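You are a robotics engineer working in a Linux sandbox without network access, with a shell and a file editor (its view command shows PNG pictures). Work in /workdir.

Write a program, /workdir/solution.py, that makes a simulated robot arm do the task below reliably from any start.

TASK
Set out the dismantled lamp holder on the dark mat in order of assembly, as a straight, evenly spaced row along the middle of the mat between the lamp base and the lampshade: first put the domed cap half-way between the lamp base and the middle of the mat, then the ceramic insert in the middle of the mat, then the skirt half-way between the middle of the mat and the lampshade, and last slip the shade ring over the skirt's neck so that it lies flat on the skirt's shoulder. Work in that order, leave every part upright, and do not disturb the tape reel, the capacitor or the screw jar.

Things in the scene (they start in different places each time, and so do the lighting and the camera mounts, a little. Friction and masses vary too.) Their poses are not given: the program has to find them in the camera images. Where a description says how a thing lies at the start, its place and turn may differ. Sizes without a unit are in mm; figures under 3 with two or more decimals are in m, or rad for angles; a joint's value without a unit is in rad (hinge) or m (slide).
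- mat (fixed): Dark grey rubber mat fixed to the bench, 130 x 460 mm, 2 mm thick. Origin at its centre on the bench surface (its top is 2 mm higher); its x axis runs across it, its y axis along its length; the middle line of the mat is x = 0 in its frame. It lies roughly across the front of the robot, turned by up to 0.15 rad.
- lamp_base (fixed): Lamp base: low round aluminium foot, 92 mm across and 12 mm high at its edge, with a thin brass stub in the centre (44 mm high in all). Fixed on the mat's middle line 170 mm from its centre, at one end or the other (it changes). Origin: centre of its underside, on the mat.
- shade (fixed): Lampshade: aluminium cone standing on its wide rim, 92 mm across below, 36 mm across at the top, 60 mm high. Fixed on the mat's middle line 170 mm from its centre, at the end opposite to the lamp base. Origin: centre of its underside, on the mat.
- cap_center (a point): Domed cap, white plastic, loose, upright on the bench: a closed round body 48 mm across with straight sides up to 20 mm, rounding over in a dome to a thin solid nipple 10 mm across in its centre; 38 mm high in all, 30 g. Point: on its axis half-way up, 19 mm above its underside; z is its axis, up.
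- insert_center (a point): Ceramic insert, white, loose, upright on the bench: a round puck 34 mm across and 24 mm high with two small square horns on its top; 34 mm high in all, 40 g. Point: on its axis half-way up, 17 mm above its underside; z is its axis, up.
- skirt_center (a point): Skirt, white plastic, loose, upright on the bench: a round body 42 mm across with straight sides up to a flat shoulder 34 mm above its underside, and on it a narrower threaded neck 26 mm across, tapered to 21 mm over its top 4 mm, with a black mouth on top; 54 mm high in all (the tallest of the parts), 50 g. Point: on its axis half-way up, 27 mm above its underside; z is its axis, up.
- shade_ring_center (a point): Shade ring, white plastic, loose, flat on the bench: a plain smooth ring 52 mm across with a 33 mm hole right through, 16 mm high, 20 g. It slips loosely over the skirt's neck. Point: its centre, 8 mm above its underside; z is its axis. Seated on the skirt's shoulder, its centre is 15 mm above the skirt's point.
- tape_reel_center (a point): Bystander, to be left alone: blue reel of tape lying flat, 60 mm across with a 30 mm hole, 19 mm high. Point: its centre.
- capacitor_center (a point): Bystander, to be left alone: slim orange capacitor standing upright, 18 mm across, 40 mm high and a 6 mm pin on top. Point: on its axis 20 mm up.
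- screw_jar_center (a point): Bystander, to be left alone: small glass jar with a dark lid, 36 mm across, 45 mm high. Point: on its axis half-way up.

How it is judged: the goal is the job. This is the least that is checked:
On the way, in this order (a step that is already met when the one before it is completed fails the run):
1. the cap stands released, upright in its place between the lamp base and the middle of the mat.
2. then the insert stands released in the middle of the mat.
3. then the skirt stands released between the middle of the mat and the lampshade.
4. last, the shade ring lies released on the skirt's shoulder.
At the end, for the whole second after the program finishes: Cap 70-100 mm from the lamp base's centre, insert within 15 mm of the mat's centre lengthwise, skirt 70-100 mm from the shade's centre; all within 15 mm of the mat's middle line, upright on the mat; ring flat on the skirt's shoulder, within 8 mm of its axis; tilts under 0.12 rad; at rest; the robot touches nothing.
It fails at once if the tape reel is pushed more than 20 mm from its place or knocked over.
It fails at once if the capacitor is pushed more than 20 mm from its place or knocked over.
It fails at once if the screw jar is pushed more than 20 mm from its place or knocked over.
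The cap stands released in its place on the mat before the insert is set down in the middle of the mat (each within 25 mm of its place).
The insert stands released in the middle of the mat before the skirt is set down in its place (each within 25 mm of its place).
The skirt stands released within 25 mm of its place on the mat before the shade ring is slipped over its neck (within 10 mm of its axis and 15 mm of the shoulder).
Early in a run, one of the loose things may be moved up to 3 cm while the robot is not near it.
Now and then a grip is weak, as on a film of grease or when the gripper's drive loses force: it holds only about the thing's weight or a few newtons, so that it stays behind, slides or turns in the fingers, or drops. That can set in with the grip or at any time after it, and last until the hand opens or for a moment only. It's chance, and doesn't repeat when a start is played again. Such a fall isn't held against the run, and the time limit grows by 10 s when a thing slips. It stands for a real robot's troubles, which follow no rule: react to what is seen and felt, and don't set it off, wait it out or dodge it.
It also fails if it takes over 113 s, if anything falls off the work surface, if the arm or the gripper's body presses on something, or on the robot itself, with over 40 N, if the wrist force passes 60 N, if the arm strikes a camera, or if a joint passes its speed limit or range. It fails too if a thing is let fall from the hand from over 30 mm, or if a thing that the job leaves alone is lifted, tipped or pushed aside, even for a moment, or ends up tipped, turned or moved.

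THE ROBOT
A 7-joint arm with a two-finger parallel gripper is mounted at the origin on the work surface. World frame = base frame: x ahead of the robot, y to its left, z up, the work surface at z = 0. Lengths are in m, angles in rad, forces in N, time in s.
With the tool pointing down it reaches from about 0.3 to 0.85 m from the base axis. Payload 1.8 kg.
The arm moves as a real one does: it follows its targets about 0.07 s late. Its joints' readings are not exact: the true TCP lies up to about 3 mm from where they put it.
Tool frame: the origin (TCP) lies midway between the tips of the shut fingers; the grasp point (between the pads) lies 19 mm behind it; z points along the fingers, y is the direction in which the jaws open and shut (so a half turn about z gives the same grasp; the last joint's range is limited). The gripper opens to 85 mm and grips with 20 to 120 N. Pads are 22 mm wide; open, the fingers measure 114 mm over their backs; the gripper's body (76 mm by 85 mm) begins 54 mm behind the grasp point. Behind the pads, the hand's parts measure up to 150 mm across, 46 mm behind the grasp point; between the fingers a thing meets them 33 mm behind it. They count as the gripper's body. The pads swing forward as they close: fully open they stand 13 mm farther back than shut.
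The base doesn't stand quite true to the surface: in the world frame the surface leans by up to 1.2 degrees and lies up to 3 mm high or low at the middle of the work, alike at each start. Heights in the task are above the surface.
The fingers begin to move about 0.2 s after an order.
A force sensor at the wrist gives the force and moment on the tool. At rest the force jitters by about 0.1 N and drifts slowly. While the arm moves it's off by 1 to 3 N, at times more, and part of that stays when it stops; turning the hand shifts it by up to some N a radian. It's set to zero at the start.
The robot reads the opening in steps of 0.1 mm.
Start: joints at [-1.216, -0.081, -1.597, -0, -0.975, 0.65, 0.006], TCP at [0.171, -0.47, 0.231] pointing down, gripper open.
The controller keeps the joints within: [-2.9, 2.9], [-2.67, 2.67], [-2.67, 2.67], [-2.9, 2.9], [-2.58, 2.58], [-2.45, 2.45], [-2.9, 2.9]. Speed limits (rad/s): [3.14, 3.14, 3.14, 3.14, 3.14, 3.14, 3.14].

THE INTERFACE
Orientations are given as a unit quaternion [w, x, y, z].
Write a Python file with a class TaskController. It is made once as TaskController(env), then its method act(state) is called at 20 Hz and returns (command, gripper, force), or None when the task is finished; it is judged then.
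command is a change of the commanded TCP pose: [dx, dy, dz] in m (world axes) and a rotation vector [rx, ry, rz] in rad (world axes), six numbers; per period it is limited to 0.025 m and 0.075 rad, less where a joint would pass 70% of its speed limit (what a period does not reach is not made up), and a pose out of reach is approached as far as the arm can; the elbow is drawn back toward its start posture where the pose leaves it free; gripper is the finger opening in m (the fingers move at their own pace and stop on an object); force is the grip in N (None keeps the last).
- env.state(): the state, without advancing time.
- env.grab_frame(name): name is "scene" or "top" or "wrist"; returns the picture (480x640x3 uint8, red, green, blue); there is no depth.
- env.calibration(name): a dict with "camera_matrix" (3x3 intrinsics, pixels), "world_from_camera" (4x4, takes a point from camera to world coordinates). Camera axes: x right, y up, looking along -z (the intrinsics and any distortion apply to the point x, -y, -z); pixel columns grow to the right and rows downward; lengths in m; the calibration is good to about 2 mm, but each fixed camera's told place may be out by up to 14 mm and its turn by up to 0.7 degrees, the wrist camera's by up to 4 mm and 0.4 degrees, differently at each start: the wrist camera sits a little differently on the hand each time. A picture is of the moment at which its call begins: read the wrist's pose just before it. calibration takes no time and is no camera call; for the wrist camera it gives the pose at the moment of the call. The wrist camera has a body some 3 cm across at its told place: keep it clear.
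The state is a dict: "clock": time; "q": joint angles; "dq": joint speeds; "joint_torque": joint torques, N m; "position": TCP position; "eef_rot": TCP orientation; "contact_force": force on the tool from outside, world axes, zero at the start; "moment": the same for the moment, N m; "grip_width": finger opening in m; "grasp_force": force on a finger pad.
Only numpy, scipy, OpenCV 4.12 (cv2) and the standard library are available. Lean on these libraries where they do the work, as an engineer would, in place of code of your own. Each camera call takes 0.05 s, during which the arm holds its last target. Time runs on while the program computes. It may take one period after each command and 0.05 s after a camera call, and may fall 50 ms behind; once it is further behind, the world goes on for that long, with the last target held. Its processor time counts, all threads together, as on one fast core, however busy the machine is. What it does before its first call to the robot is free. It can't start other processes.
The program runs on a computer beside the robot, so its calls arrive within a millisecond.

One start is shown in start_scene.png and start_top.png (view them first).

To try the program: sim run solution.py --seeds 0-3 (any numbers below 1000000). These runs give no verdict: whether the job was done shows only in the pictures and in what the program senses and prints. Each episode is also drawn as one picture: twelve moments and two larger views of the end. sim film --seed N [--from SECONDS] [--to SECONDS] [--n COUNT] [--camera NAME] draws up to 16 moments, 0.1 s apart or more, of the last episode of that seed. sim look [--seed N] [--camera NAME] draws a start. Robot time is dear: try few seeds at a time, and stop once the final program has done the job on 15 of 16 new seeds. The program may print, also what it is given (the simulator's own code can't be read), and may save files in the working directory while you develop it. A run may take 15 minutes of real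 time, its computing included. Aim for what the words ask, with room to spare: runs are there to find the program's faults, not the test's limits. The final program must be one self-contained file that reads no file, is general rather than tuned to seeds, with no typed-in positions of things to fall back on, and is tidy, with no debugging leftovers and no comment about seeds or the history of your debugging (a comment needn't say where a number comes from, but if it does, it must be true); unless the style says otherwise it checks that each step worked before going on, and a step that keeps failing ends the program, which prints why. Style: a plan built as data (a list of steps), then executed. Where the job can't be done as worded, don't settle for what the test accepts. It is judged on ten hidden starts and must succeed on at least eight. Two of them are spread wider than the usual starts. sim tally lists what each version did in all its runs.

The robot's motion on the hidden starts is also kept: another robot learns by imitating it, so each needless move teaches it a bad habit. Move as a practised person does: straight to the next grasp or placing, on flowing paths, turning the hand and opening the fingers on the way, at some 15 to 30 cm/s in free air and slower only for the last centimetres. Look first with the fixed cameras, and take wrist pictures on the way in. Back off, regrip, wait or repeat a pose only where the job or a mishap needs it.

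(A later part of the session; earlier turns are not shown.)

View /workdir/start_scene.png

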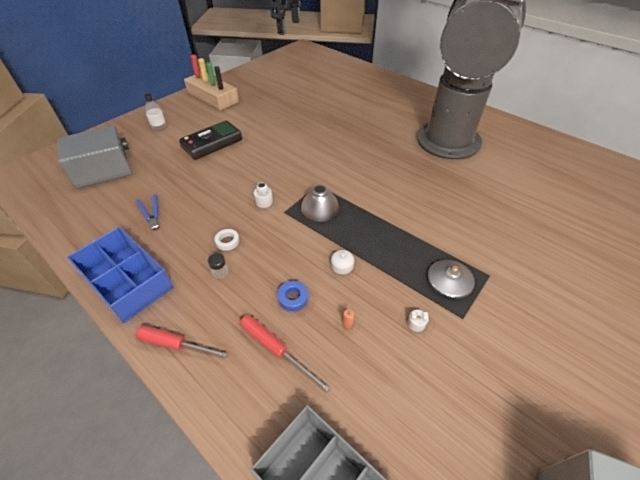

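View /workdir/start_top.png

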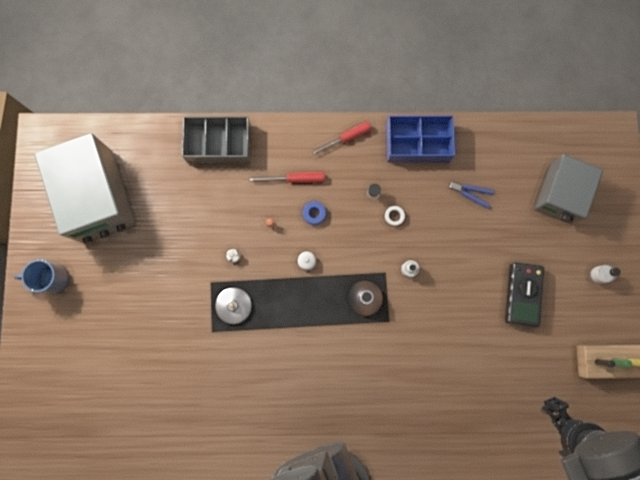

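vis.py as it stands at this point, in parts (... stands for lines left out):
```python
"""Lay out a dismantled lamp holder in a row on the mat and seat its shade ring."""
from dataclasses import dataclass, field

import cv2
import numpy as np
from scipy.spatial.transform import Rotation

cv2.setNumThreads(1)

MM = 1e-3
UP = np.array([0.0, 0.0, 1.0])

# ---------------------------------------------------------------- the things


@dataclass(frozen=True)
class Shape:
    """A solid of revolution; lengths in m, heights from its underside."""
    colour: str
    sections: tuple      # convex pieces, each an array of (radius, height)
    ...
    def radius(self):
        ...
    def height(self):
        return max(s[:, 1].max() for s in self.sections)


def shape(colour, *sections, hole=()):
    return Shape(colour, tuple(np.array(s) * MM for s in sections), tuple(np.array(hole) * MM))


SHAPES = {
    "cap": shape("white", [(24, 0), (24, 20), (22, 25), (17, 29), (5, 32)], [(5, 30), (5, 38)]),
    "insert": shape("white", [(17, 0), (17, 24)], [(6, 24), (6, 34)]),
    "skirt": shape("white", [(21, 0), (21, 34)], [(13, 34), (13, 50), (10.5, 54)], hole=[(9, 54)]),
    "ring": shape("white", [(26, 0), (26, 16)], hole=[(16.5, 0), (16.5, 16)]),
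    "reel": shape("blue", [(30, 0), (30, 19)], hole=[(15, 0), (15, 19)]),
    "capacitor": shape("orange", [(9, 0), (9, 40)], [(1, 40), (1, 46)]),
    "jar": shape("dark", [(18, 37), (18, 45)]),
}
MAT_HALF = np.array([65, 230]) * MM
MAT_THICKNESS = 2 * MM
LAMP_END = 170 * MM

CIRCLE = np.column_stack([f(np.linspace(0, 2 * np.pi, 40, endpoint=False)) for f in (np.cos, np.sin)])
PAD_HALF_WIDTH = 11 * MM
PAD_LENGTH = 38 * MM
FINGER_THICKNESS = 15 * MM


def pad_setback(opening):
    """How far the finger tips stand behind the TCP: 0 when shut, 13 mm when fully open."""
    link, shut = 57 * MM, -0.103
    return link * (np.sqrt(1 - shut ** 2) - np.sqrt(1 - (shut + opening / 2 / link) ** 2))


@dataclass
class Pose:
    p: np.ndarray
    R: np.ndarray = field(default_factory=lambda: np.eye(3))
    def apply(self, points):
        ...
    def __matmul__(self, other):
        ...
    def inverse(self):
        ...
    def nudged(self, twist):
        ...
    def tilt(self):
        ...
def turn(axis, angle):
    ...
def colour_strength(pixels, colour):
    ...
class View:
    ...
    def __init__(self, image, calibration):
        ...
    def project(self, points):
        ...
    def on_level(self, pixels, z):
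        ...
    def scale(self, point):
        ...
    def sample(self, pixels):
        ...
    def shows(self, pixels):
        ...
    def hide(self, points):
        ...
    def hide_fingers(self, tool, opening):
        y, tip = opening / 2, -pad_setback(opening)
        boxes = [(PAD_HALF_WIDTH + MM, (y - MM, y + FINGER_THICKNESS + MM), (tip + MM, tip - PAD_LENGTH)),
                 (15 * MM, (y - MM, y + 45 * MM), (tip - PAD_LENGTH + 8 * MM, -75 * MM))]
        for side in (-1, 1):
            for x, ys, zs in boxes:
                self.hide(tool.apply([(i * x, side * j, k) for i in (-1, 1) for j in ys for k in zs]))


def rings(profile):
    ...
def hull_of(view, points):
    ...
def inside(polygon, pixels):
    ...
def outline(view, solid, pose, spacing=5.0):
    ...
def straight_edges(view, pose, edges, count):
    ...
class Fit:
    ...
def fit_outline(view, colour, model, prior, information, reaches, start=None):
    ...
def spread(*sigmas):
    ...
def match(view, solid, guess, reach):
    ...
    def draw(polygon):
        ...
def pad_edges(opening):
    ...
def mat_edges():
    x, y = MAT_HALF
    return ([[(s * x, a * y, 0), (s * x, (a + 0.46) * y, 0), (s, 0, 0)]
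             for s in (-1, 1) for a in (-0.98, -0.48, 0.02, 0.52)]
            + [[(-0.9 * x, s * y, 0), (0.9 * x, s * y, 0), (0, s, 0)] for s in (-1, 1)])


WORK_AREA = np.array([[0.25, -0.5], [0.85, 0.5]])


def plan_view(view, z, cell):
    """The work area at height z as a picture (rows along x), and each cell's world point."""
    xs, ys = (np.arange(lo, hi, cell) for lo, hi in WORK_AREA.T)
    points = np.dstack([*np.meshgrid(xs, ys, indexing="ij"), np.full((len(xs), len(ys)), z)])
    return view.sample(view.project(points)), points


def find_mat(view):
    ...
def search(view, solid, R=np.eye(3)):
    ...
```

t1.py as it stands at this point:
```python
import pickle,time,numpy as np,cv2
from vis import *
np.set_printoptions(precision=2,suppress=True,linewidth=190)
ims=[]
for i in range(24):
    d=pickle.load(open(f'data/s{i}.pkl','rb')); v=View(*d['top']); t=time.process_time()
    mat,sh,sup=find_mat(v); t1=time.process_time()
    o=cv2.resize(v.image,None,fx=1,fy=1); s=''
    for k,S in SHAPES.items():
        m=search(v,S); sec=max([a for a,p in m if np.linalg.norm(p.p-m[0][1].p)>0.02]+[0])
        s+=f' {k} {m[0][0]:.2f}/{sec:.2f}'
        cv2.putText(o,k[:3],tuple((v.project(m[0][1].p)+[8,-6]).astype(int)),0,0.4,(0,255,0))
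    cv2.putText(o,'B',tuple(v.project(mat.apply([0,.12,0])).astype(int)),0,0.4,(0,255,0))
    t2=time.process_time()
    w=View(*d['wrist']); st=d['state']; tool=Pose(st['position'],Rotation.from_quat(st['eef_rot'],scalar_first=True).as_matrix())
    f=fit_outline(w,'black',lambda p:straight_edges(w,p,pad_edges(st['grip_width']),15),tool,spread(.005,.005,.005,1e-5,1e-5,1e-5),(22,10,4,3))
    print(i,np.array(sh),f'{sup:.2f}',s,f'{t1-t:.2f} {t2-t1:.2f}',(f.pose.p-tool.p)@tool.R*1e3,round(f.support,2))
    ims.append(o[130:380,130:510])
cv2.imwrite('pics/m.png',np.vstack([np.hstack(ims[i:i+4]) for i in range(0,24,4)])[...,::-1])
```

```bash
cd /workdir; python3 - <<'E'
s=open('vis.py').read()
head=s[:s.index('WORK_AREA =')]
head=head.replace('''from dataclasses import dataclass, field

import cv2
import numpy as np
from scipy.spatial.transform import Rotation
''','''import itertools
from collections import Counter, deque
from dataclasses import dataclass, field

import cv2
import numpy as np
from scipy.ndimage import uniform_filter1d
from scipy.spatial.transform import Rotation
''')
head=head.replace('''SHAPES = {
    "cap": shape("white", [(24, 0), (24, 20), (22, 25), (17, 29), (5, 32)], [(5, 30), (5, 38)]),
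    "insert": shape("white", [(17, 0), (17, 24)], [(6, 24), (6, 34)]),''','''SHAPES = {
    "cap": shape("white", [(23.8, 0), (23.8, 20), (22, 25), (17, 29), (5, 32)], [(5, 30), (5, 38)]),
    "insert": shape("white", [(16.5, 0), (16.5, 24)], [(6, 24), (6, 34)]),''')
head=head.replace('[(26, 0), (26, 16)], hole=[(16.5, 0), (16.5, 16)]','[(25.6, 0), (25.6, 16)], hole=[(16.4, 0), (16.4, 16)]')
head=head.replace('shape("dark", [(18, 37), (18, 45)])','shape("dark", [(17, 38), (17, 45)])')
head=head.replace('(15 * MM, (y - MM, y + 45 * MM), (tip - PAD_LENGTH + 8 * MM, -75 * MM))','(15 * MM, (y - MM, y + 40 * MM), (tip - PAD_LENGTH + 2 * MM, -75 * MM))')
open('part1.py','w').write(head)
E
cat > part2.py <<'E'
# ---------------------------------------------------------------- what is where

WORK_AREA = np.array([[0.25, -0.5], [0.85, 0.5]])


class Failure(Exception):
    """The job cannot go on."""


class Mishap(Exception):
    """The current step has to start again."""


def plan_view(view, z, cell):
    """The work area at height z as a picture (rows along x), and each cell's world point."""
    xs, ys = (np.arange(lo, hi, cell) for lo, hi in WORK_AREA.T)
    points = np.dstack([*np.meshgrid(xs, ys, indexing="ij"), np.full((len(xs), len(ys)), z)])
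    return view.sample(view.project(points)), points


def fit_mat(view, prior, information, doubt):
    """Fit the mat's edges, which lie up to `doubt` metres from where the prior puts them."""
    def model(pose):
        return straight_edges(view, pose, mat_edges(), 14)

    reach = doubt * view.K[0, 0] / view.camera.p[2]
    start = prior
    if reach > 10:
        start = fit_outline(view, "grey", model, prior, information, (reach, reach / 3)).pose
    return fit_outline(view, "black", model, prior, information, (min(reach, 10), 4, 3), start)


def find_mat(view):
    """The pose of the mat's top in a view from above, its y axis pointing at the lamp base."""
    cell, half = 6 * MM, np.array([24, 44])
    picture, points = plan_view(view, MAT_THICKNESS, cell)
    grey = cv2.copyMakeBorder(colour_strength(picture, "grey"), half[0], half[0], 0, 0, cv2.BORDER_REPLICATE)
    offsets = np.dstack(np.meshgrid(*(np.arange(-h, h + 1) * cell for h in half), indexing="ij"))
    candidates = []
    for angle in np.linspace(-0.36, 0.36, 19):
        template = (np.abs(offsets @ turn("z", angle)[:2, :2]) < MAT_HALF).all(axis=2)
        scores = cv2.matchTemplate(grey, template.astype(np.float32), cv2.TM_CCOEFF_NORMED)
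        _, score, _, (col, row) = cv2.minMaxLoc(scores)
        candidates.append((score, Pose(points[row, col + half[1]], turn("z", angle))))
    fit = fit_mat(view, max(candidates, key=lambda c: c[0])[1], ON_THE_BENCH, 12 * MM)
    if fit.support < 0.5:
        raise Failure("the mat is not to be seen")
    # The flat foot mirrors the lights; the shade's cone mirrors the bench and has a dark mouth.
    disc = rings([(r * MM, 10 * MM) for r in (8, 16, 24, 32)])[None]
    shine = [colour_strength(view.sample(view.project(fit.pose.apply(disc + [0, y, 0]))), "white").mean()
             for y in (LAMP_END, -LAMP_END)]
    return Pose(fit.pose.p, fit.pose.R @ turn("z", 0 if shine[0] > shine[1] else np.pi))


ON_THE_BENCH = spread(0.02, 0.02, 1e-5, 1e-5, 1e-5, 0.03)


def search(view, solid):
    """The best few matches of an upright thing in the whole work area."""
    tile = 0.2
    xs, ys = (np.arange(lo + tile / 2, hi, tile) for lo, hi in WORK_AREA.T)
    found = [match(view, solid, Pose(np.array([x, y, 0.0])), tile / 2) for x in xs for y in ys]
    found.sort(key=lambda m: -m[0])
    return [match(view, solid, pose, 6 * MM) for _, pose in found[:4]]


def apart(a, b):
    return np.linalg.norm(a[..., :2] - b[..., :2], axis=-1)


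class World:
    """The believed poses of the mat and of the things on the bench.

    The fixed cameras see well how things lie relative to the mat; the wrist camera ties the mat,
    and whatever else it sees, to the arm.
    """

    def __init__(self, top, scene):
        self.mat = find_mat(top)
        self.mat_doubt = np.linalg.inv(spread(0.012, 0.012, 0.003, 0.008, 0.008, 0.01))
        self.mat_pinned = False
        self.mat_seen_by = {"top": self.mat, "scene": fit_mat(scene, self.mat, ON_THE_BENCH, 0.06).pose}
        self.poses = self.identify(top, self.aligned(scene, "scene"))
        self.seen_close = set()
        self.clutter = self.mat.inverse().apply(self.find_clutter(top))

    def aligned(self, view, camera):
        """A fixed camera's view, moved so that it sees the mat where it is believed to be."""
        view.camera = self.mat @ self.mat_seen_by[camera].inverse() @ view.camera
        return view

    def identify(self, top, scene):
        """Give each thing the place that both cameras like best, no two things the same place."""
        poses = {}
        for group in (PARTS, BYSTANDERS):
            taken = [p.p for p in poses.values()] + [self.mat.apply([0, y, 0]) for y in (LAMP_END, -LAMP_END)]
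            matches = [m for name in group for m in search(top, SHAPES[name])]
            places = []
            for _, pose in sorted(matches, key=lambda m: -m[0]):
                if all(apart(pose.p, q) > 30 * MM for q in taken + [p.p for p in places]):
                    places.append(pose)
            above = [[match(top, SHAPES[name], p, 8 * MM) for p in places] for name in group]
            scores = np.array([[score + 0.3 * match(scene, SHAPES[name], pose, 10 * MM)[0] for score, pose in row]
                               for name, row in zip(group, above)])
            for i, j in zip(*linear_sum_assignment(scores, maximize=True)):
                if above[i][j][0] > 0.6:
                    poses[group[i]] = above[i][j][1]
        missing = [name for name in PARTS if name not in poses]
        if missing:
            raise Failure(f"not to be seen: {', '.join(missing)}")
        return poses

    def find_clutter(self, top):
        """Points on whatever else lies on the bench, told from the wood by its colour."""
        picture, points = plan_view(top, CLUTTER_HEIGHT / 2, 4 * MM)
        warmth = np.log((picture[..., 0] + 4.0) / (picture[..., 2] + 4.0)).astype(np.float32)
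        wood = np.median(warmth)
        around = cv2.medianBlur(np.clip(100 * warmth / wood, 0, 255).astype(np.uint8), 25) * wood / 100
        odd = (np.abs(warmth - around) > 0.4 * wood) | (np.abs(warmth - wood) > 0.7 * wood)
        odd &= (np.abs(self.mat.inverse().apply(points)[..., :2]) > MAT_HALF + 12 * MM).any(axis=2)
        for name, pose in self.poses.items():
            odd &= apart(points, pose.p) > SHAPES[name].radius + 14 * MM
        odd = cv2.dilate(odd.astype(np.uint8), np.ones((2, 2), np.uint8))[::2, ::2]
        return points[::2, ::2][odd > 0]

    def resting(self, point):
        """The pose of a thing that stands upright on the bench or the mat below a point."""
        x, y, _ = self.mat.inverse().apply(point)
        on_mat = abs(x) < MAT_HALF[0] and abs(y) < MAT_HALF[1]
        return Pose(self.mat.apply([x, y, 0 if on_mat else -MAT_THICKNESS]), self.mat.R)

    def target(self, step):
        if step.onto:
            return self.poses[step.onto] @ Pose(UP * SHOULDER_HEIGHT)
        return self.mat @ Pose(np.array([0, step.along, 0]))

    def done(self, step):
        pose, target = self.poses[step.part], self.target(step)
        return (apart(pose.p, target.p) < step.tolerance and abs(pose.p[2] - target.p[2]) < 6 * MM
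                and pose.tilt < 0.12)

    def obstacles(self, without=()):
        """Upright cylinders (x, y, radius, top) around the known things."""
        rows = [(*self.mat.apply([0, y, 0])[:2], r, self.mat.p[2] + h) for y, r, h in LAMP_CYLINDERS]
        for name, pose in self.poses.items():
            if name not in without:
                solid = SHAPES[name]
                points = pose.apply(rings(np.vstack(solid.sections)))
                middle = pose.apply(UP * solid.height / 2)
                rows.append((*middle[:2], apart(points, middle).max() + MM, points[:, 2].max()))
        return np.array(rows)

    def clutter_near(self, point, distance):
        points = self.mat.apply(self.clutter)
        points = points[apart(points, point) < distance, :2]
        return np.column_stack([points, np.tile([3 * MM, CLUTTER_HEIGHT], (len(points), 1))])

    def move_mat(self, pose):
        change = pose @ self.mat.inverse()
        self.mat = pose
        for name in self.poses.keys() - self.seen_close:
            self.poses[name] = change @ self.poses[name]

    def mat_end_shows(self, view):
        points, _ = straight_edges(view, self.mat, mat_edges()[-2:], 14)
        pixels = view.project(points)[None]
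        return (view.shows(pixels) & (np.abs(pixels - [320, 240]) < [290, 200]).all(axis=2)).sum() >= 7

    def see_mat(self, view):
        doubt = self.mat_doubt + np.diag(np.square([0.6 * MM] * 3 + [1e-3] * 3))
        fit = fit_mat(view, self.mat, np.linalg.inv(doubt), 5 * MM if self.mat_pinned else 38 * MM)
        if fit.support > 0.75 and fit.visible > 0.08:
            self.move_mat(fit.pose)
            self.mat_doubt = np.linalg.inv(fit.information)
            self.mat_pinned |= bool(np.sqrt(np.trace(self.mat_doubt[:2, :2])) < 3 * MM)

    def in_sight(self, view, name):
        """Whether most of a thing would show in a picture, were it where it is believed to be."""
        points = self.poses[name].apply(rings(SHAPES[name].sections[0][:2]))
        return view.shows(view.project(points)[None]).mean() > 0.7

    def locate(self, view, name, guess, reach):
        """The pose of an upright thing within reach of a guess, in a wrist picture, or None."""
        solid = SHAPES[name]
        score, pose = match(view, solid, guess, reach)
        if score < 0.5:
            return None
        prior = pose if apart(pose.p, guess.p) < 8 * MM else self.resting(pose.p)
        fit = fit_outline(view, solid.colour, lambda p: outline(view, solid, p), prior,
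                          spread(0.01, 0.01, 0.001, 1e-4, 1e-4, 1e-4), (8, 4, 3))
        enough = 0.65 if name in PARTS else 0.4
        return fit.pose if fit.support > enough and fit.visible > 0.6 else None

    def see_things(self, view, names):
        """Update the named things from a wrist picture; gives the names of those that were found."""
        found = {}
        for name in names:
            if self.in_sight(view, name):
                pose = self.poses[name]
                standing = self.resting(pose.p)
                guess = standing if abs(pose.p[2] - standing.p[2]) < 10 * MM else pose
                pose = self.locate(view, name, guess, 40 * MM if self.mat_pinned else 55 * MM)
                others = [p.p for other, p in self.poses.items() if other != name and name in BYSTANDERS]
                if pose and all(apart(pose.p, q) > 28 * MM for q in others):
                    found[name] = pose
        shifts = [(found[name].p - self.poses[name].p)[:2] for name in found.keys() - self.seen_close]
        self.poses.update(found)
        self.seen_close.update(found)
        if shifts and not self.mat_pinned:
            gain = self.mat_doubt[:2, :2] @ np.linalg.inv(self.mat_doubt[:2, :2] + np.eye(2) * (4 * MM) ** 2)
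            self.move_mat(self.mat.nudged(np.r_[gain @ np.median(shifts, axis=0), 0, 0, 0, 0]))
        return set(found)

    def see_from_afar(self, view, names):
        """Follow things that a fixed camera clearly shows to have been moved."""
        for name in names:
            old = self.poses[name]
            score, pose = match(view, SHAPES[name], old, 38 * MM)
            free = all(apart(pose.p, p.p) > 30 * MM for other, p in self.poses.items() if other != name)
            if score > 0.8 and free and apart(pose.p, old.p) > 9 * MM:
                self.poses[name] = self.resting(pose.p)


# ---------------------------------------------------------------- paths

# A hand pose is a vector: TCP x, y, z, yaw of the tool's x axis, pitch about the jaws' axis.
FREE_SPEED = 0.27
TURN_SPEED = 1.1
ACCELERATION = 0.7
LOOK_HEIGHT = 0.105
WRIST_RANGE = 2.6


def tool_pose(hand):
    return Pose(hand[:3].copy(), Rotation.from_euler("ZYX", [hand[3], hand[4], np.pi]).as_matrix())


def smoothstep(u):
    u = np.clip(u, 0, 1)
    return u * u * (3 - 2 * u)


def finger_gaps(hands, opening, cylinders):
    """Sideways and upward gaps between the fingers and each cylinder, for each hand pose."""
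    offset = cylinders[None, :, :2] - hands[:, None, :2]
    cos, sin = np.cos(hands[:, 3:4]), np.sin(hands[:, 3:4])
    across, along = offset[..., 0] * cos + offset[..., 1] * sin, offset[..., 1] * cos - offset[..., 0] * sin
    rise = cylinders[:, 3] - hands[:, 2:3]
    backs = opening / 2 + FINGER_THICKNESS
    dx = np.abs(across) - np.interp(rise, [0.03, 0.045, 0.065, 0.07], [PAD_HALF_WIDTH, 0.02, 0.02, 0.04])
    dy = np.abs(along) - np.interp(rise, [0.03, 0.065], [backs, backs + 0.02])
    return np.hypot(np.maximum(dx, 0), np.maximum(dy, 0)) - cylinders[:, 2], -rise


def arch(start, goal, leave, cruise, enter, blend, bend=0.0):
    """Hand poses along a path: straight up to `leave`, across at `cruise`, straight down from `enter`.

    The corners are rounded over `blend` metres, and the crossing bows sideways by `bend`.
    """
    a, b = np.r_[start[:2], max(cruise, start[2])], np.r_[goal[:2], cruise]
    leave, enter = np.clip(leave, start[2], a[2]), np.clip(enter, goal[2], cruise)
    distance = apart(a, b) + 1e-6
    control = np.r_[(a + b)[:2] / 2 + 2 * bend * np.array([a[1] - b[1], b[0] - a[0]]) / distance, a[2]]
    corner = min(blend / distance, 0.5)
    t = np.linspace(0, 1, 16)
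    u = np.r_[corner * t ** 2, np.linspace(corner, 1 - corner, 26)[1:-1], 1 - corner * (1 - t) ** 2][:, None]
    points = (1 - u) ** 2 * a + 2 * u * (1 - u) * control + u ** 2 * b
    points[:16, 2] -= (a[2] - leave) * (1 - t) ** 2
    points[-16:, 2] -= (cruise - enter) * t ** 2
    covered = np.r_[0, np.cumsum(np.linalg.norm(np.diff(points, axis=0), axis=1) + 1e-9)]
    angles = start[3:] + smoothstep(covered / covered[-1])[:, None] * (goal[3:] - start[3:])
    return np.vstack([start, np.hstack([points, angles]), goal])


def path_length(path):
    return np.linalg.norm(np.diff(path[:, :3], axis=0), axis=1).sum()


class Trajectory:
    """A path timed within the speed and acceleration limits, slow over its last stretch."""

    def __init__(self, path, last_stretch=0.0, last_speed=FREE_SPEED):
        weights = np.r_[1, 1, 1, [FREE_SPEED / TURN_SPEED] * 2]
        covered = np.r_[0, np.cumsum(np.linalg.norm(np.diff(path * weights, axis=0), axis=1) + 1e-9)]
        s = np.linspace(0, covered[-1], int(covered[-1] / MM) + 5)
        ds = s[1]
        points = np.column_stack([np.interp(s, covered, column) for column in path.T])
        heading = uniform_filter1d(np.gradient(points, ds, axis=0), 15, axis=0)
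        curvature = np.linalg.norm(np.gradient(heading[:, :3], ds, axis=0), axis=1)
        pace = np.maximum(np.linalg.norm(heading[:, :3], axis=1) / FREE_SPEED,
                          np.linalg.norm(heading[:, 3:], axis=1) / TURN_SPEED)
        limit = np.minimum(1 / np.maximum(pace, 1e-3) ** 2, 1.4 * ACCELERATION / (curvature + 1e-6))
        limit[s > s[-1] - last_stretch] = last_speed ** 2
        limit[[0, -1]] = 0
        speed = np.sqrt((limit + 2 * ACCELERATION * np.abs(s[:, None] - s)).min(axis=1))
        times = np.r_[0, np.cumsum(2 * ds / (speed[1:] + speed[:-1]))]
        self.times = np.arange(0, times[-1] + 0.17, 0.01)
        sampled = np.column_stack([np.interp(self.times - 0.07, times, column) for column in points.T])
        self.points = uniform_filter1d(sampled, 15, axis=0, mode="nearest")
        self.duration = self.times[-1]

    def at(self, time):
        return np.array([np.interp(time, self.times, column) for column in self.points.T])


def crowding(world, point, yaws, opening, without):
    """A cost for each yaw of the open fingers at a point, and the gap they leave to other things."""
    hands = np.column_stack([np.tile(point, (len(yaws), 1)), yaws])
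    gaps = []
    for cylinders in (world.obstacles(without), world.clutter_near(point, 0.09)):
        side, up = finger_gaps(hands, opening, cylinders)
        gaps.append(np.where(up > 6 * MM, 1.0, side).min(axis=1, initial=1.0))
    cost = sum(weight * (np.maximum(18 * MM - gap, 0) / (7 * MM)) ** 2 for weight, gap in zip((1, 0.5), gaps))
    beyond = np.abs(np.arctan2(point[1], point[0]) - yaws) > WRIST_RANGE
    return cost + 1e3 * beyond, np.minimum(*gaps)


def carry_path(world, part, start, goal, hang, enter):
    """The easiest arch that keeps the fingers and a part hanging `hang` below them clear of everything."""
    radius = SHAPES[part].radius
    cylinders = np.vstack([world.obstacles([part]),
                           world.clutter_near((start + goal) / 2, apart(start, goal) / 2 + 0.12)])
    lowest = max(start[2] + 10 * MM, world.mat.p[2] + hang + 28 * MM, enter + 14 * MM)
    highest = max(lowest, cylinders[:, 3].max() + hang + 18 * MM)
    options = []
    for cruise, bend, (blend, straight) in itertools.product(
            np.linspace(lowest, highest, 5), np.array([0, -0.12, 0.12, -0.24, 0.24]) * apart(start, goal),
            ((0.07, 0.0), (0.04, 0.4), (0.02, 0.75))):
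        leave = start[2] + 5 * MM
        path = arch(start, goal, leave + straight * (cruise - leave), cruise,
                    enter + straight * (cruise - enter), blend, bend)
        options.append((path_length(path) + cruise + 0.03 * straight, path))
    options.sort(key=lambda option: option[0])
    for _, path in options:
        away = np.minimum(apart(path, start), apart(path, goal))[:, None]
        side, up = finger_gaps(path, 2 * radius, cylinders)
        side = np.minimum(side, apart(path[:, None], cylinders) - cylinders[:, 2] - radius)
        # Far from its ends the path allows for a thing having been moved since it was last seen.
        clear = (side > np.minimum(0.6 * away, 38 * MM)) | (up - hang > np.minimum(away, 14 * MM))
        if (clear | (away < 2 * MM)).all():
            return path
    return arch(start, goal, highest - 12 * MM, highest, highest - 12 * MM, 0.03)


# ---------------------------------------------------------------- the robot

PERIOD = 0.05
GRIP_FORCE = 45.0
TOUCH_FORCE = 4.0
ATTEMPTS = 5


class Robot:
    """Turns wanted hand poses into commands, and takes pictures."""

    def __init__(self, env):
        self.env = env
        self.state = env.state()
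        self.sent = deque([self.tool] * 2, maxlen=2)
        self.hand = np.r_[self.tool.p, np.arctan2(self.tool.R[1, 0], self.tool.R[0, 0]), 0]
        self.opening = 0.085
        self.offset, self.skew = np.zeros(3), Rotation.identity()
        self.resting_force = self.state["contact_force"][2]
        self.camera_error = np.zeros(3)
        self.camera_error = self.calibrate_wrist_camera()

    @property
    def tool(self):
        return Pose(np.array(self.state["position"]),
                    Rotation.from_quat(self.state["eef_rot"], scalar_first=True).as_matrix())

    @property
    def clock(self):
        return self.state["clock"]

    @property
    def width(self):
        return self.state["grip_width"]

    def sense(self, state):
        self.state = state
        self.resting_force += np.clip(0.3 * self.push, -0.6, 0.6)

    @property
    def push(self):
        """Upward force on the hand beyond the sensor's slowly changing error."""
        return self.state["contact_force"][2] - self.resting_force

    def command(self, hand, trim=0.0):
        """The command toward a hand pose; `trim` is the gain with which the arm's steady error is learnt."""
        due, last = self.sent
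        self.offset += trim * (self.tool.p - due.p - self.offset)
        self.skew *= (self.skew.inv() * Rotation.from_matrix(due.R.T @ self.tool.R)) ** (np.max(trim) / 2)
        self.hand = hand.copy()
        wanted = tool_pose(hand)
        shift = wanted.p - self.offset - last.p
        spin = Rotation.from_matrix(wanted.R @ self.skew.inv().as_matrix() @ last.R.T).as_rotvec()
        twist = np.r_[shift / max(1, np.linalg.norm(shift) / 0.024), spin / max(1, np.linalg.norm(spin) / 0.073)]
        self.sent.append(last.nudged(twist))
        return twist

    def wait(self, seconds, until=lambda: False):
        end = self.clock + seconds
        while self.clock < end - 1e-6 and not until():
            yield self.command(self.hand)

    def wrist_view(self, picture=True):
        """The wrist camera's view; without a picture it only tells what would be in sight."""
        self.state = self.env.state()
        calibration = self.env.calibration("wrist")
        view = View(self.grab("wrist") if picture else np.empty((480, 640, 0)), calibration)
        view.tool = self.tool
        view.camera.p -= view.tool.R @ self.camera_error
        view.hide_fingers(view.tool, self.width)
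        return view

    def fixed_view(self, name):
        return View(self.grab(name), self.env.calibration(name))

    def grab(self, name):
        self.sent.append(self.sent[-1])
        return self.env.grab_frame(name)

    def calibrate_wrist_camera(self):
        """The error of the wrist camera's told place, in the tool frame, from where it sees the pads."""
        view = self.wrist_view()
        view.free[:] = 1
        fit = fit_outline(view, "black", lambda pose: straight_edges(view, pose, pad_edges(self.width), 15),
                          view.tool, spread(0.005, 0.005, 0.005, 1e-5, 1e-5, 1e-5), (22, 10, 4, 3))
        return (fit.pose.p - view.tool.p) @ view.tool.R if fit.support > 0.7 else np.zeros(3)


class Motion:
    """Follows a trajectory whose goal may be corrected on the way."""

    def __init__(self, robot, trajectory, enter):
        self.robot, self.trajectory, self.enter = robot, trajectory, enter
        self.start, self.goal = trajectory.points[0], trajectory.points[-1].copy()
        self.time, self.rate = 0.0, 1.0
        self.filtered = np.zeros((2, 5))
        self.top_time = trajectory.times[np.flatnonzero(trajectory.points[:, 2] > enter - 1e-4).max(initial=0)]
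        self.last_look = -np.inf

    @property
    def left(self):
        return self.trajectory.duration - self.time

    @property
    def under_way(self):
        return apart(self.trajectory.at(self.time), self.start) > 20 * MM or self.time > self.top_time - 0.4

    def advance(self, periods=1.0, hold=False, touching=False):
        """The next command. The descent waits above `enter` for a correction to be made, or if held."""
        correction = (self.goal - self.trajectory.points[-1]) * self.under_way
        self.filtered[0] += 0.4 * (correction - self.filtered[0])
        self.filtered[1] += 0.4 * (self.filtered[0] - self.filtered[1])
        amiss = np.linalg.norm((correction - self.filtered[1]) * [1, 1, 0, 0.05, 0.05])
        room = self.top_time - self.time
        rate = min(1.0, max(room, 0) / 0.25) if hold or amiss > 3 * MM + 0.04 * max(room, 0) else 1.0
        self.rate = min(rate, self.rate + 0.25)
        self.time += PERIOD * periods * self.rate
        hand = self.trajectory.at(self.time) + self.filtered[1]
        slow = np.linalg.norm(hand[:3] - self.robot.hand[:3]) < 0.07 * PERIOD and self.time > 0.3
        return self.robot.command(hand, (0.2 if slow else 0.05) * np.array([1, 1, not touching]))

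    def may_look(self):
        return self.robot.clock - self.last_look > 0.25

    def look(self, **options):
        """Take a wrist picture in passing; the steps around it make up for most of the period it takes."""
        yield self.advance(1.3, **options)
        view = self.robot.wrist_view()
        self.last_look = self.robot.clock
        self.time += 0.3 * PERIOD * self.rate
        return view


# ---------------------------------------------------------------- the job

YAWS = np.radians(np.arange(-200, 201, 5))
PICK_SLACK = 20 * MM
RELEASE_SLACK = 14 * MM


class TaskController:
    def __init__(self, env):
        self.env = env
        self.robot = self.world = None
        self.just_placed = None
        self.script = self.run()

    def act(self, state):
        if self.robot:
            self.robot.sense(state)
        command = next(self.script, None)
        return None if command is None else (command, self.robot.opening, GRIP_FORCE)

    def run(self):
        """Work through the plan, always on the first step whose result is not in place."""
        tries = Counter()
        try:
            self.robot = Robot(self.env)
            self.world = World(self.robot.fixed_view("top"), self.robot.fixed_view("scene"))
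            while True:
                step = self.next_step()
                if step is None:
                    yield from self.withdraw()
                    if self.next_step() is None:
                        print("done: the row is laid out and the ring is seated")
                        return
                    continue
                tries[step] += 1
                if tries[step] > ATTEMPTS:
                    raise Failure(f"the {step.part} is still not in its place after {ATTEMPTS} attempts")
                try:
                    grip = yield from self.pick(step)
                    yield from self.place(step, grip)
                except Mishap as mishap:
                    print(f"{self.robot.clock:.1f} s: {mishap}")
        except Failure as failure:
            print(f"stopped: {failure}")

    def next_step(self):
        return next((step for step in PLAN if not self.world.done(step)), None)

    # ---- picking

    def choose_grasp(self, step):
        """Hand pose and opening for a part: clear of its neighbours, with little turning before and after."""
        world, part = self.world, step.part
        width, height = GRASPS[part]
        point = world.poses[part].apply(UP * height)
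        cost, gaps = crowding(world, point, YAWS, width + PICK_SLACK, [part])
        later, _ = crowding(world, world.target(step).apply(UP * height), YAWS, width + RELEASE_SLACK,
                            [part, step.onto])
        total = cost + np.abs(YAWS - self.robot.hand[3]) + (later + np.abs(YAWS[:, None] - YAWS)).min(axis=1)
        best = np.argmin(total)
        return np.r_[point, YAWS[best], 0], width + PICK_SLACK - np.clip(2 * (7 * MM - gaps[best]), 0, 10 * MM)

    def height_around(self, point):
        """The top of the tallest thing that the open fingers could meet near a point."""
        cylinders = self.world.obstacles()
        near = apart(cylinders, point) - cylinders[:, 2] < 0.1
        return cylinders[near, 3].max(initial=CLUTTER_HEIGHT)

    def pick(self, step):
        """Go to a part, looking on the way, and close on it. Gives the part's pose in the tool frame."""
        robot, world, part = self.robot, self.world, step.part
        width, height = GRASPS[part]
        goal, opening = self.choose_grasp(step)
        leave, enter = self.height_around(robot.hand), self.height_around(goal) + 4 * MM
        path = arch(robot.hand, goal, leave, max(LOOK_HEIGHT, enter + 45 * MM), enter, 0.08)
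        motion = Motion(robot, Trajectory(path, 10 * MM, 0.06), enter)
        sightings = misses = 0
        while motion.left > 0.1:
            if robot.tool.p[2] > leave:
                robot.opening = opening
            due = motion.top_time - motion.time < (0.65, 0.1, -np.inf)[min(sightings, 2)]
            if motion.may_look() and (due or self.worth_a_look()):
                view = yield from motion.look(hold=not sightings)
                if part in self.observe(view) and due:
                    sightings += 1
                    goal[:3] = world.poses[part].apply(UP * height)
                    if crowding(world, goal[:3], goal[3:4], opening, [part])[1][0] < 8 * MM and sightings == 1:
                        goal, opening = self.choose_grasp(step)
                    motion.goal = goal
                elif due:
                    misses += 1
                if self.next_step() is not step:
                    yield from self.brake(motion)
                    raise Mishap("the row is not as it was thought to be")
                if misses >= 3 and not sightings:
                    yield from self.find(part)
                    raise Mishap(f"the {part} was not where it was expected")
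            yield motion.advance(hold=not sightings)
            if motion.time > motion.top_time and robot.push > 2.5 * TOUCH_FORCE:
                yield from self.find(part)
                raise Mishap(f"the fingers met something on the way down to the {part}")
        robot.opening = 0.0
        while motion.left > 0:
            yield motion.advance()
        world.see_from_afar(world.aligned(robot.fixed_view("scene"), "scene"), world.poses.keys() - {part})
        yield from robot.wait(1.0, lambda: robot.state["grasp_force"] > GRIP_FORCE / 2)
        yield from robot.wait(PERIOD)
        if abs(robot.width - width) > 4 * MM:
            yield from self.let_go(opening)
            yield from self.find(part)
            raise Mishap(f"the fingers did not close on the {part} as they should")
        grip = robot.tool.inverse() @ world.poses[part]
        grip.p[1] = 0
        return grip

    def worth_a_look(self):
        """Whether a picture now would confirm the last placing or pin down the mat."""
        if self.just_placed:
            return self.robot.tool.p[2] > self.world.poses[self.just_placed].p[2] + 0.045
        return not self.world.mat_pinned and self.world.mat_end_shows(self.robot.wrist_view(picture=False))

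    def observe(self, view, held=None):
        """Update the world from a wrist picture; gives the names of the things that were found."""
        self.world.see_mat(view)
        found = self.world.see_things(view, self.world.poses.keys() - {held})
        if self.just_placed and self.just_placed not in found:
            print("not seen after placing", self.just_placed)
        self.just_placed = None
        return found

    # ---- placing

    def see_grip(self, view, part, grip):
        """The held part's pose in the tool frame, or None if it is not seen between the fingers."""
        solid, axes = SHAPES[part], np.kron(np.eye(2), view.tool.R)
        information = axes @ spread(0.005, 0.001, 0.005, 0.01, 0.06, 1e-4) @ axes.T
        best = None
        for slide in (0, 6 * MM, 12 * MM, 20 * MM):
            prior = (view.tool @ grip).nudged(np.r_[-slide * UP, 0, 0, 0])
            fit = fit_outline(view, "white", lambda p: outline(view, solid, p), prior, information, (14, 6, 3, 3))
            if best is None or fit.support > best.support:
                best = fit
            if best.support > 0.75:
                break
        self.last_fit = best
        return view.tool.inverse() @ best.pose if best.support > 0.5 else None

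    def hand_for(self, target, grip, yaw):
        """The hand pose that puts a held part's underside on a target."""
        return np.r_[target.p - tool_pose(np.r_[0, 0, 0, yaw, 0]).R @ grip.p, yaw, 0]

    def place(self, step, grip):
        """Carry the held part to its place, lower it until it touches, and let go."""
        robot, world, part = self.robot, self.world, step.part
        width, height = GRASPS[part]
        held_width = robot.width
        target = world.target(step)
        cost, _ = crowding(world, target.apply(UP * height), YAWS, width + RELEASE_SLACK, [part, step.onto])
        yaw = YAWS[np.argmin(cost + np.abs(YAWS - robot.hand[3]))]
        press = np.r_[0, 0, -2.5 * MM, 0, 0]
        goal = self.hand_for(target, grip, yaw) + press
        straight = SHAPES[step.onto].height - SHOULDER_HEIGHT + 10 * MM if step.onto else 12 * MM
        enter = goal[2] + straight
        path = carry_path(world, part, robot.hand, goal, grip.p[2], enter)
        slow = (straight - 4 * MM, 0.035) if step.onto else (7 * MM, 0.02)
        motion = Motion(robot, Trajectory(path, *slow), enter)
        looks = deque([0.45, motion.top_time - 0.3])
        while motion.left > -0.15:
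            landing = motion.time > motion.top_time
            if not landing and motion.may_look() and ((looks and motion.time > looks[0]) or self.worth_a_look()):
                if looks and motion.time > looks[0]:
                    looks.popleft()
                view = yield from motion.look()
                seen = self.see_grip(view, part, grip)
                grip = seen or grip
                view.hide((view.tool @ grip).apply(1.1 * rings(np.vstack(SHAPES[part].sections))))
                self.observe(view, held=part)
                motion.goal = self.hand_for(world.target(step), grip, yaw) + press
            yield motion.advance(touching=landing)
            if robot.width < held_width - 3 * MM:
                world.poses[part] = world.resting(robot.tool.p)
                yield from self.brake(motion)
                yield from self.let_go(width + PICK_SLACK)
                yield from self.find(part)
                raise Mishap(f"the {part} slipped out of the fingers")
            if landing and robot.push > TOUCH_FORCE:
                break
        robot.hand[2] = max(robot.hand[2], robot.tool.p[2])
        world.poses[part] = Pose((robot.tool @ grip).p, target.R)
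        yield from self.let_go(width + RELEASE_SLACK)
        self.just_placed = part

    def let_go(self, opening):
        robot = self.robot
        robot.opening = opening
        yield from robot.wait(1.0, lambda: robot.width > opening - 8 * MM)

    def brake(self, motion):
        for periods in (0.7, 0.4, 0.15):
            yield motion.advance(periods)

    def go(self, path):
        trajectory = Trajectory(np.vstack([self.robot.hand, path]))
        motion = Motion(self.robot, trajectory, np.inf)
        while motion.left > 0:
            yield motion.advance()

    def find(self, part):
        robot, world = self.robot, self.world
        yield from self.go(np.r_[robot.hand[:2], 0.14, robot.hand[3], 0])
        view = robot.wrist_view()
        pose = world.locate(view, part, world.resting(world.poses[part].p), 0.1)
        if not pose:
            raise Failure(f"the {part} is lost")
        world.poses[part] = pose

    def withdraw(self):
        """Lift the hand clear and check the finished row."""
        robot, world = self.robot, self.world
        yield from self.go(np.r_[robot.hand[:2], 0.13, robot.hand[3:]])
        world.see_from_afar(world.aligned(robot.fixed_view("scene"), "scene"), ["cap", "insert"])
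        self.observe(robot.wrist_view())
E
python3 - <<'E'
s=open('/workdir/part1.py').read()
s=s.replace('from scipy.spatial.transform','from scipy.optimize import linear_sum_assignment\nfrom scipy.spatial.transform')
s=s.replace('''# ---------------------------------------------------------------- the things
''','''# ---------------------------------------------------------------- the plan


@dataclass(frozen=True)
class Step:
    """Pick up a part and set it down on the mat's middle line, or on another part."""
    part: str
    along: float = 0.0      # from the middle of the mat toward the lamp base
    onto: str = ""
    tolerance: float = 9 * MM


LAMP_END = 170 * MM
PLAN = [
    Step("cap", along=LAMP_END / 2),
    Step("insert", along=0.0),
    Step("skirt", along=-LAMP_END / 2),
    Step("ring", onto="skirt", tolerance=6 * MM),
]

# ---------------------------------------------------------------- the things
''')
s=s.replace('''MAT_THICKNESS = 2 * MM
LAMP_END = 170 * MM
''','''MAT_THICKNESS = 2 * MM
PARTS = ("cap", "insert", "skirt", "ring")
BYSTANDERS = ("reel", "capacitor", "jar")
SHOULDER_HEIGHT = 34 * MM
CLUTTER_HEIGHT = 30 * MM
# Width across the jaws, and height of the TCP above the part's underside.
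GRASPS = {"cap": (48 * MM, 4 * MM), "insert": (34 * MM, 6 * MM), "skirt": (42 * MM, 12 * MM),
          "ring": (52 * MM, 1.5 * MM)}
# Cylinders (place along the mat, radius, height) around the lamp base and the shade.
LAMP_CYLINDERS = [(LAMP_END, 0.046, 0.016), (LAMP_END, 0.03, 0.026), (LAMP_END, 0.014, 0.044),
                  (-LAMP_END, 0.046, 0.02), (-LAMP_END, 0.039, 0.04), (-LAMP_END, 0.03, 0.06)]
''')
open('/workdir/solution.py','w').write(s+open('/workdir/part2.py').read())
E
cat > mkdev.py <<'E'
# builds dev.py = solution.py + logging wrapper
import sys
s=open('solution.py').read()
s+='''

import pickle, time, os, traceback
np.set_printoptions(precision=1, suppress=True, linewidth=170)
class Spy:
    def __init__(s, env): s.env=env; s.frames=[]
    def state(s): return s.env.state()
    def calibration(s,n): return s.env.calibration(n)
    def grab_frame(s,n):
        st=s.env.state(); c=s.env.calibration(n); im=s.env.grab_frame(n); s.frames.append((n,st,c,im)); return im
_Base=TaskController
class TaskController(_Base):
    def __init__(s, env):
        s.spy=Spy(env); s.log=[]; s.notes=[]; super().__init__(s.spy)
    def note(s,*a): s.notes.append(f"{s.robot.clock:5.2f} "+" ".join(map(str,a)))
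    def observe(s, view, *a, **k):
        old={n:p.p.copy() for n,p in s.world.poses.items()}
        f=super().observe(view,*a,**k); w=s.world
        s.note('see z%.0f'%(view.tool.p[2]*1e3),'mat',w.mat.p*1e3,np.degrees(Rotation.from_matrix(w.mat.R).as_euler('xyz')),w.mat_pinned,*[f"{n}{(w.poses[n].p-old[n])*1e3}" for n in sorted(f)])
        return f
    def see_grip(s, view, part, grip):
        g=super().see_grip(view,part,grip)
        s.note('grip',part,grip.p*1e3,'->',g and (g.p*1e3, 'tilt %.2f'%(np.pi-g.tilt)),'sup %.2f'%s.last_fit.support if hasattr(s,'last_fit') else '')
        return g
    def let_go(s,o):
        s.note('let go at',s.robot.tool.p*1e3,'push %.1f w %.1f'%(s.robot.push,s.robot.width*1e3)); yield from super().let_go(o)
    def act(s, st):
        t=time.process_time()
        try: r=super().act(st)
        except Exception: print(traceback.format_exc()); r=None
        if s.robot: s.log.append((st,s.robot.hand.copy(),s.robot.opening,s.robot.push,time.process_time()-t,s.robot.offset.copy()))
        if r is None:
            w=s.world
            if w: print('END',*[f"{n}{(w.mat.inverse()@w.poses[n]).p*1e3}" for n in PARTS])
            f=f'data/r{time.time_ns()}_{os.getpid()}.pkl'; pickle.dump((s.log,s.spy.frames,s.notes),open(f,'wb')); print('FILE',f)
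        return r
'''
if len(sys.argv)>1: s+=open(sys.argv[1]).read()
open('dev.py','w').write(s)
E
cat > go.sh <<'E'
python3 mkdev.py $2; sim run dev.py --seeds $1 > log.txt; grep -v -e FILE -e drawn -e 'printed:' log.txt | sed 's/(forces.*limit)//'
python3 - <<'P'
import re,os
for b in re.split(r'(?m)^(?=seed \d+:)',open('log.txt').read()):
    m=re.search(r'^seed (\d+):.*?FILE (\S+)',b,re.S)
    if m: os.rename(m[2],f'data/run{m[1]}.pkl')
P
E
cat > notes.py <<'E'
import pickle,sys
for a in sys.argv[1:]: print('---',a); print('\n'.join(pickle.load(open(f'data/run{a}.pkl','rb'))[2]))
E
cat > t3.py <<'E'
import pickle,time,sys
from solution import *
np.set_printoptions(precision=1,suppress=True,linewidth=190)
ims=[]
for i in range(24):
    d=pickle.load(open(f'data/s{i}.pkl','rb')); v=View(*d['top']); sc=View(*d['scene']); t=time.process_time()
    w=World(v,sc); o=v.image.copy(); t=time.process_time()-t
    for k,p in w.poses.items(): cv2.putText(o,k[:4],tuple((v.project(p.p)+[8,-6]).astype(int)),0,0.4,(0,255,0))
    for q in v.project(w.mat.apply(w.clutter)): cv2.circle(o,tuple(q.round().astype(int)),0,(255,255,0),-1)
    print(i,f'{t:.2f}',len(w.clutter),(w.mat_seen_by['scene'].p-w.mat.p)*1e3,*[f"{k[:4]} {m[0]:.2f} {apart(m[1].p,p.p)*1e3:.0f}" for k,p in w.poses.items() for m in [match(sc,SHAPES[k],p,0.038)]])
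    ims.append(o[130:380,130:510])
cv2.imwrite('pics/m.png',np.vstack([np.hstack(ims[i:i+4]) for i in range(0,24,4)])[...,::-1])
E
OMP_NUM_THREADS=1 python3 t3.py
```

View /workdir/pics/m.png

```text
0 0.25 343 [-19.8  -4.6   0. ] cap 0.95 8 inse 0.85 4 skir 0.89 6 ring 0.93 3 reel 0.89 4 capa 0.93 4 jar 0.89 7
1 0.25 480 [ 26.8 -20.9  -0. ] cap 0.94 9 inse 0.95 7 skir 0.94 7 ring 0.95 4 reel 0.88 6 capa 0.93 9 jar 0.96 13
2 0.35 248 [-11.1  11.8  -0. ] cap 0.93 7 inse 0.93 7 skir 0.96 10 ring 0.96 9 reel 0.85 7 capa 0.93 9 jar 0.96 3
3 0.37 282 [ 5.7 14.9 -0. ] cap 0.96 5 inse 0.92 8 skir 0.95 5 ring 0.86 4 reel 0.87 6 capa 0.94 8 jar 0.97 7
4 0.32 425 [-0.4 -5.6  0. ] cap 0.96 8 inse 0.89 5 skir 0.90 3 ring 0.94 6 reel 0.89 5 capa 0.95 5 jar 0.95 10
5 0.35 438 [ 3.4 -7.1  0. ] cap 0.97 4 inse 0.94 6 skir 0.97 2 ring 0.94 4 reel 0.92 3 capa 0.95 4 jar 0.95 8
6 0.34 317 [11.7  7.8  0. ] cap 0.91 7 inse 0.86 7 skir 0.85 8 ring 0.90 4 reel 0.83 5 capa 0.90 4 jar 0.95 0
7 0.34 338 [-7.6 10.2 -0. ] cap 0.92 3 inse 0.93 4 skir 0.93 4 ring 0.90 5 reel 0.87 2 capa 0.90 3 jar 0.95 8
8 0.34 303 [15.8  4.4 -0. ] cap 0.89 8 inse 0.93 9 skir 0.90 9 ring 0.92 6 reel 0.86 10 capa 0.93 10 jar 0.97 9
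9 0.36 302 [-15.8   0.8  -0. ] cap 0.93 5 inse 0.95 9 skir 0.91 8 ring 0.96 7 reel 0.88 5 capa 0.92 7 jar 0.94 6
10 0.23 362 [ 4.9  6.7 -0. ] cap 0.91 4 inse 0.95 4 skir 0.88 5 ring 0.94 4 reel 0.87 3 capa 0.95 4 jar 0.94 4
11 0.22 461 [13.6 -6.8 -0. ] cap 0.95 4 inse 0.91 5 skir 0.96 2 ring 0.95 4 reel 0.91 2 capa 0.93 3 jar 0.96 6
12 0.26 362 [ 6.7 -9.2 -0. ] cap 0.96 7 inse 0.94 5 skir 0.95 4 ring 0.96 6 reel 0.88 8 capa 0.93 7 jar 0.96 9
13 0.20 309 [-17.8  -6.7  -0. ] cap 0.97 5 inse 0.95 7 skir 0.92 6 ring 0.92 6 reel 0.90 6 capa 0.95 7 jar 0.94 4
14 0.22 408 [ 8.  -3.7 -0. ] cap 0.96 5 inse 0.91 7 skir 0.96 8 ring 0.96 8 reel 0.85 9 capa 0.94 11 jar 0.96 0
15 0.22 347 [ 3.9 -3.7 -0. ] cap 0.94 7 inse 0.93 10 skir 0.96 9 ring 0.95 13 reel 0.86 8 capa 0.94 10 jar 0.96 13
16 0.22 390 [25.  24.5 -0. ] cap 0.96 18 inse 0.94 11 skir 0.89 10 ring 0.95 7 reel 0.87 12 capa 0.95 17 jar 0.95 6
17 0.20 489 [27.5 -9.9 -0. ] cap 0.91 3 inse 0.90 5 skir 0.72 13 ring 0.92 4 reel 0.86 3 capa 0.93 4 jar 0.91 3
18 0.22 363 [ 7.6 -0.9 -0. ] cap 0.95 9 inse 0.95 7 skir 0.95 8 ring 0.95 9 reel 0.88 8 capa 0.93 9 jar 0.92 4
19 0.21 316 [-15.6  -9.6   0. ] cap 0.83 11 inse 0.83 7 skir 0.67 57 ring 0.92 3 reel 0.88 0 capa 0.93 4 jar 0.91 6
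20 0.21 327 [ 2.  10.9  0. ] cap 0.94 4 inse 0.93 8 skir 0.89 10 ring 0.95 4 reel 0.91 3 capa 0.94 9 jar 0.95 4
21 0.21 291 [-17.  -18.5   0. ] cap 0.94 4 inse 0.90 9 skir 0.92 6 ring 0.93 7 reel 0.87 7 capa 0.94 6 jar 0.93 3
22 0.22 380 [-5.3 12.3 -0. ] cap 0.83 7 inse 0.89 5 skir 0.89 8 ring 0.88 7 reel 0.84 6 capa 0.84 5 jar 0.96 11
23 0.21 314 [-4.1 16.8 -0. ] cap 0.89 6 inse 0.87 8 skir 0.89 6 ring 0.92 5 reel 0.87 3 capa 0.94 7 jar 0.92 4
```

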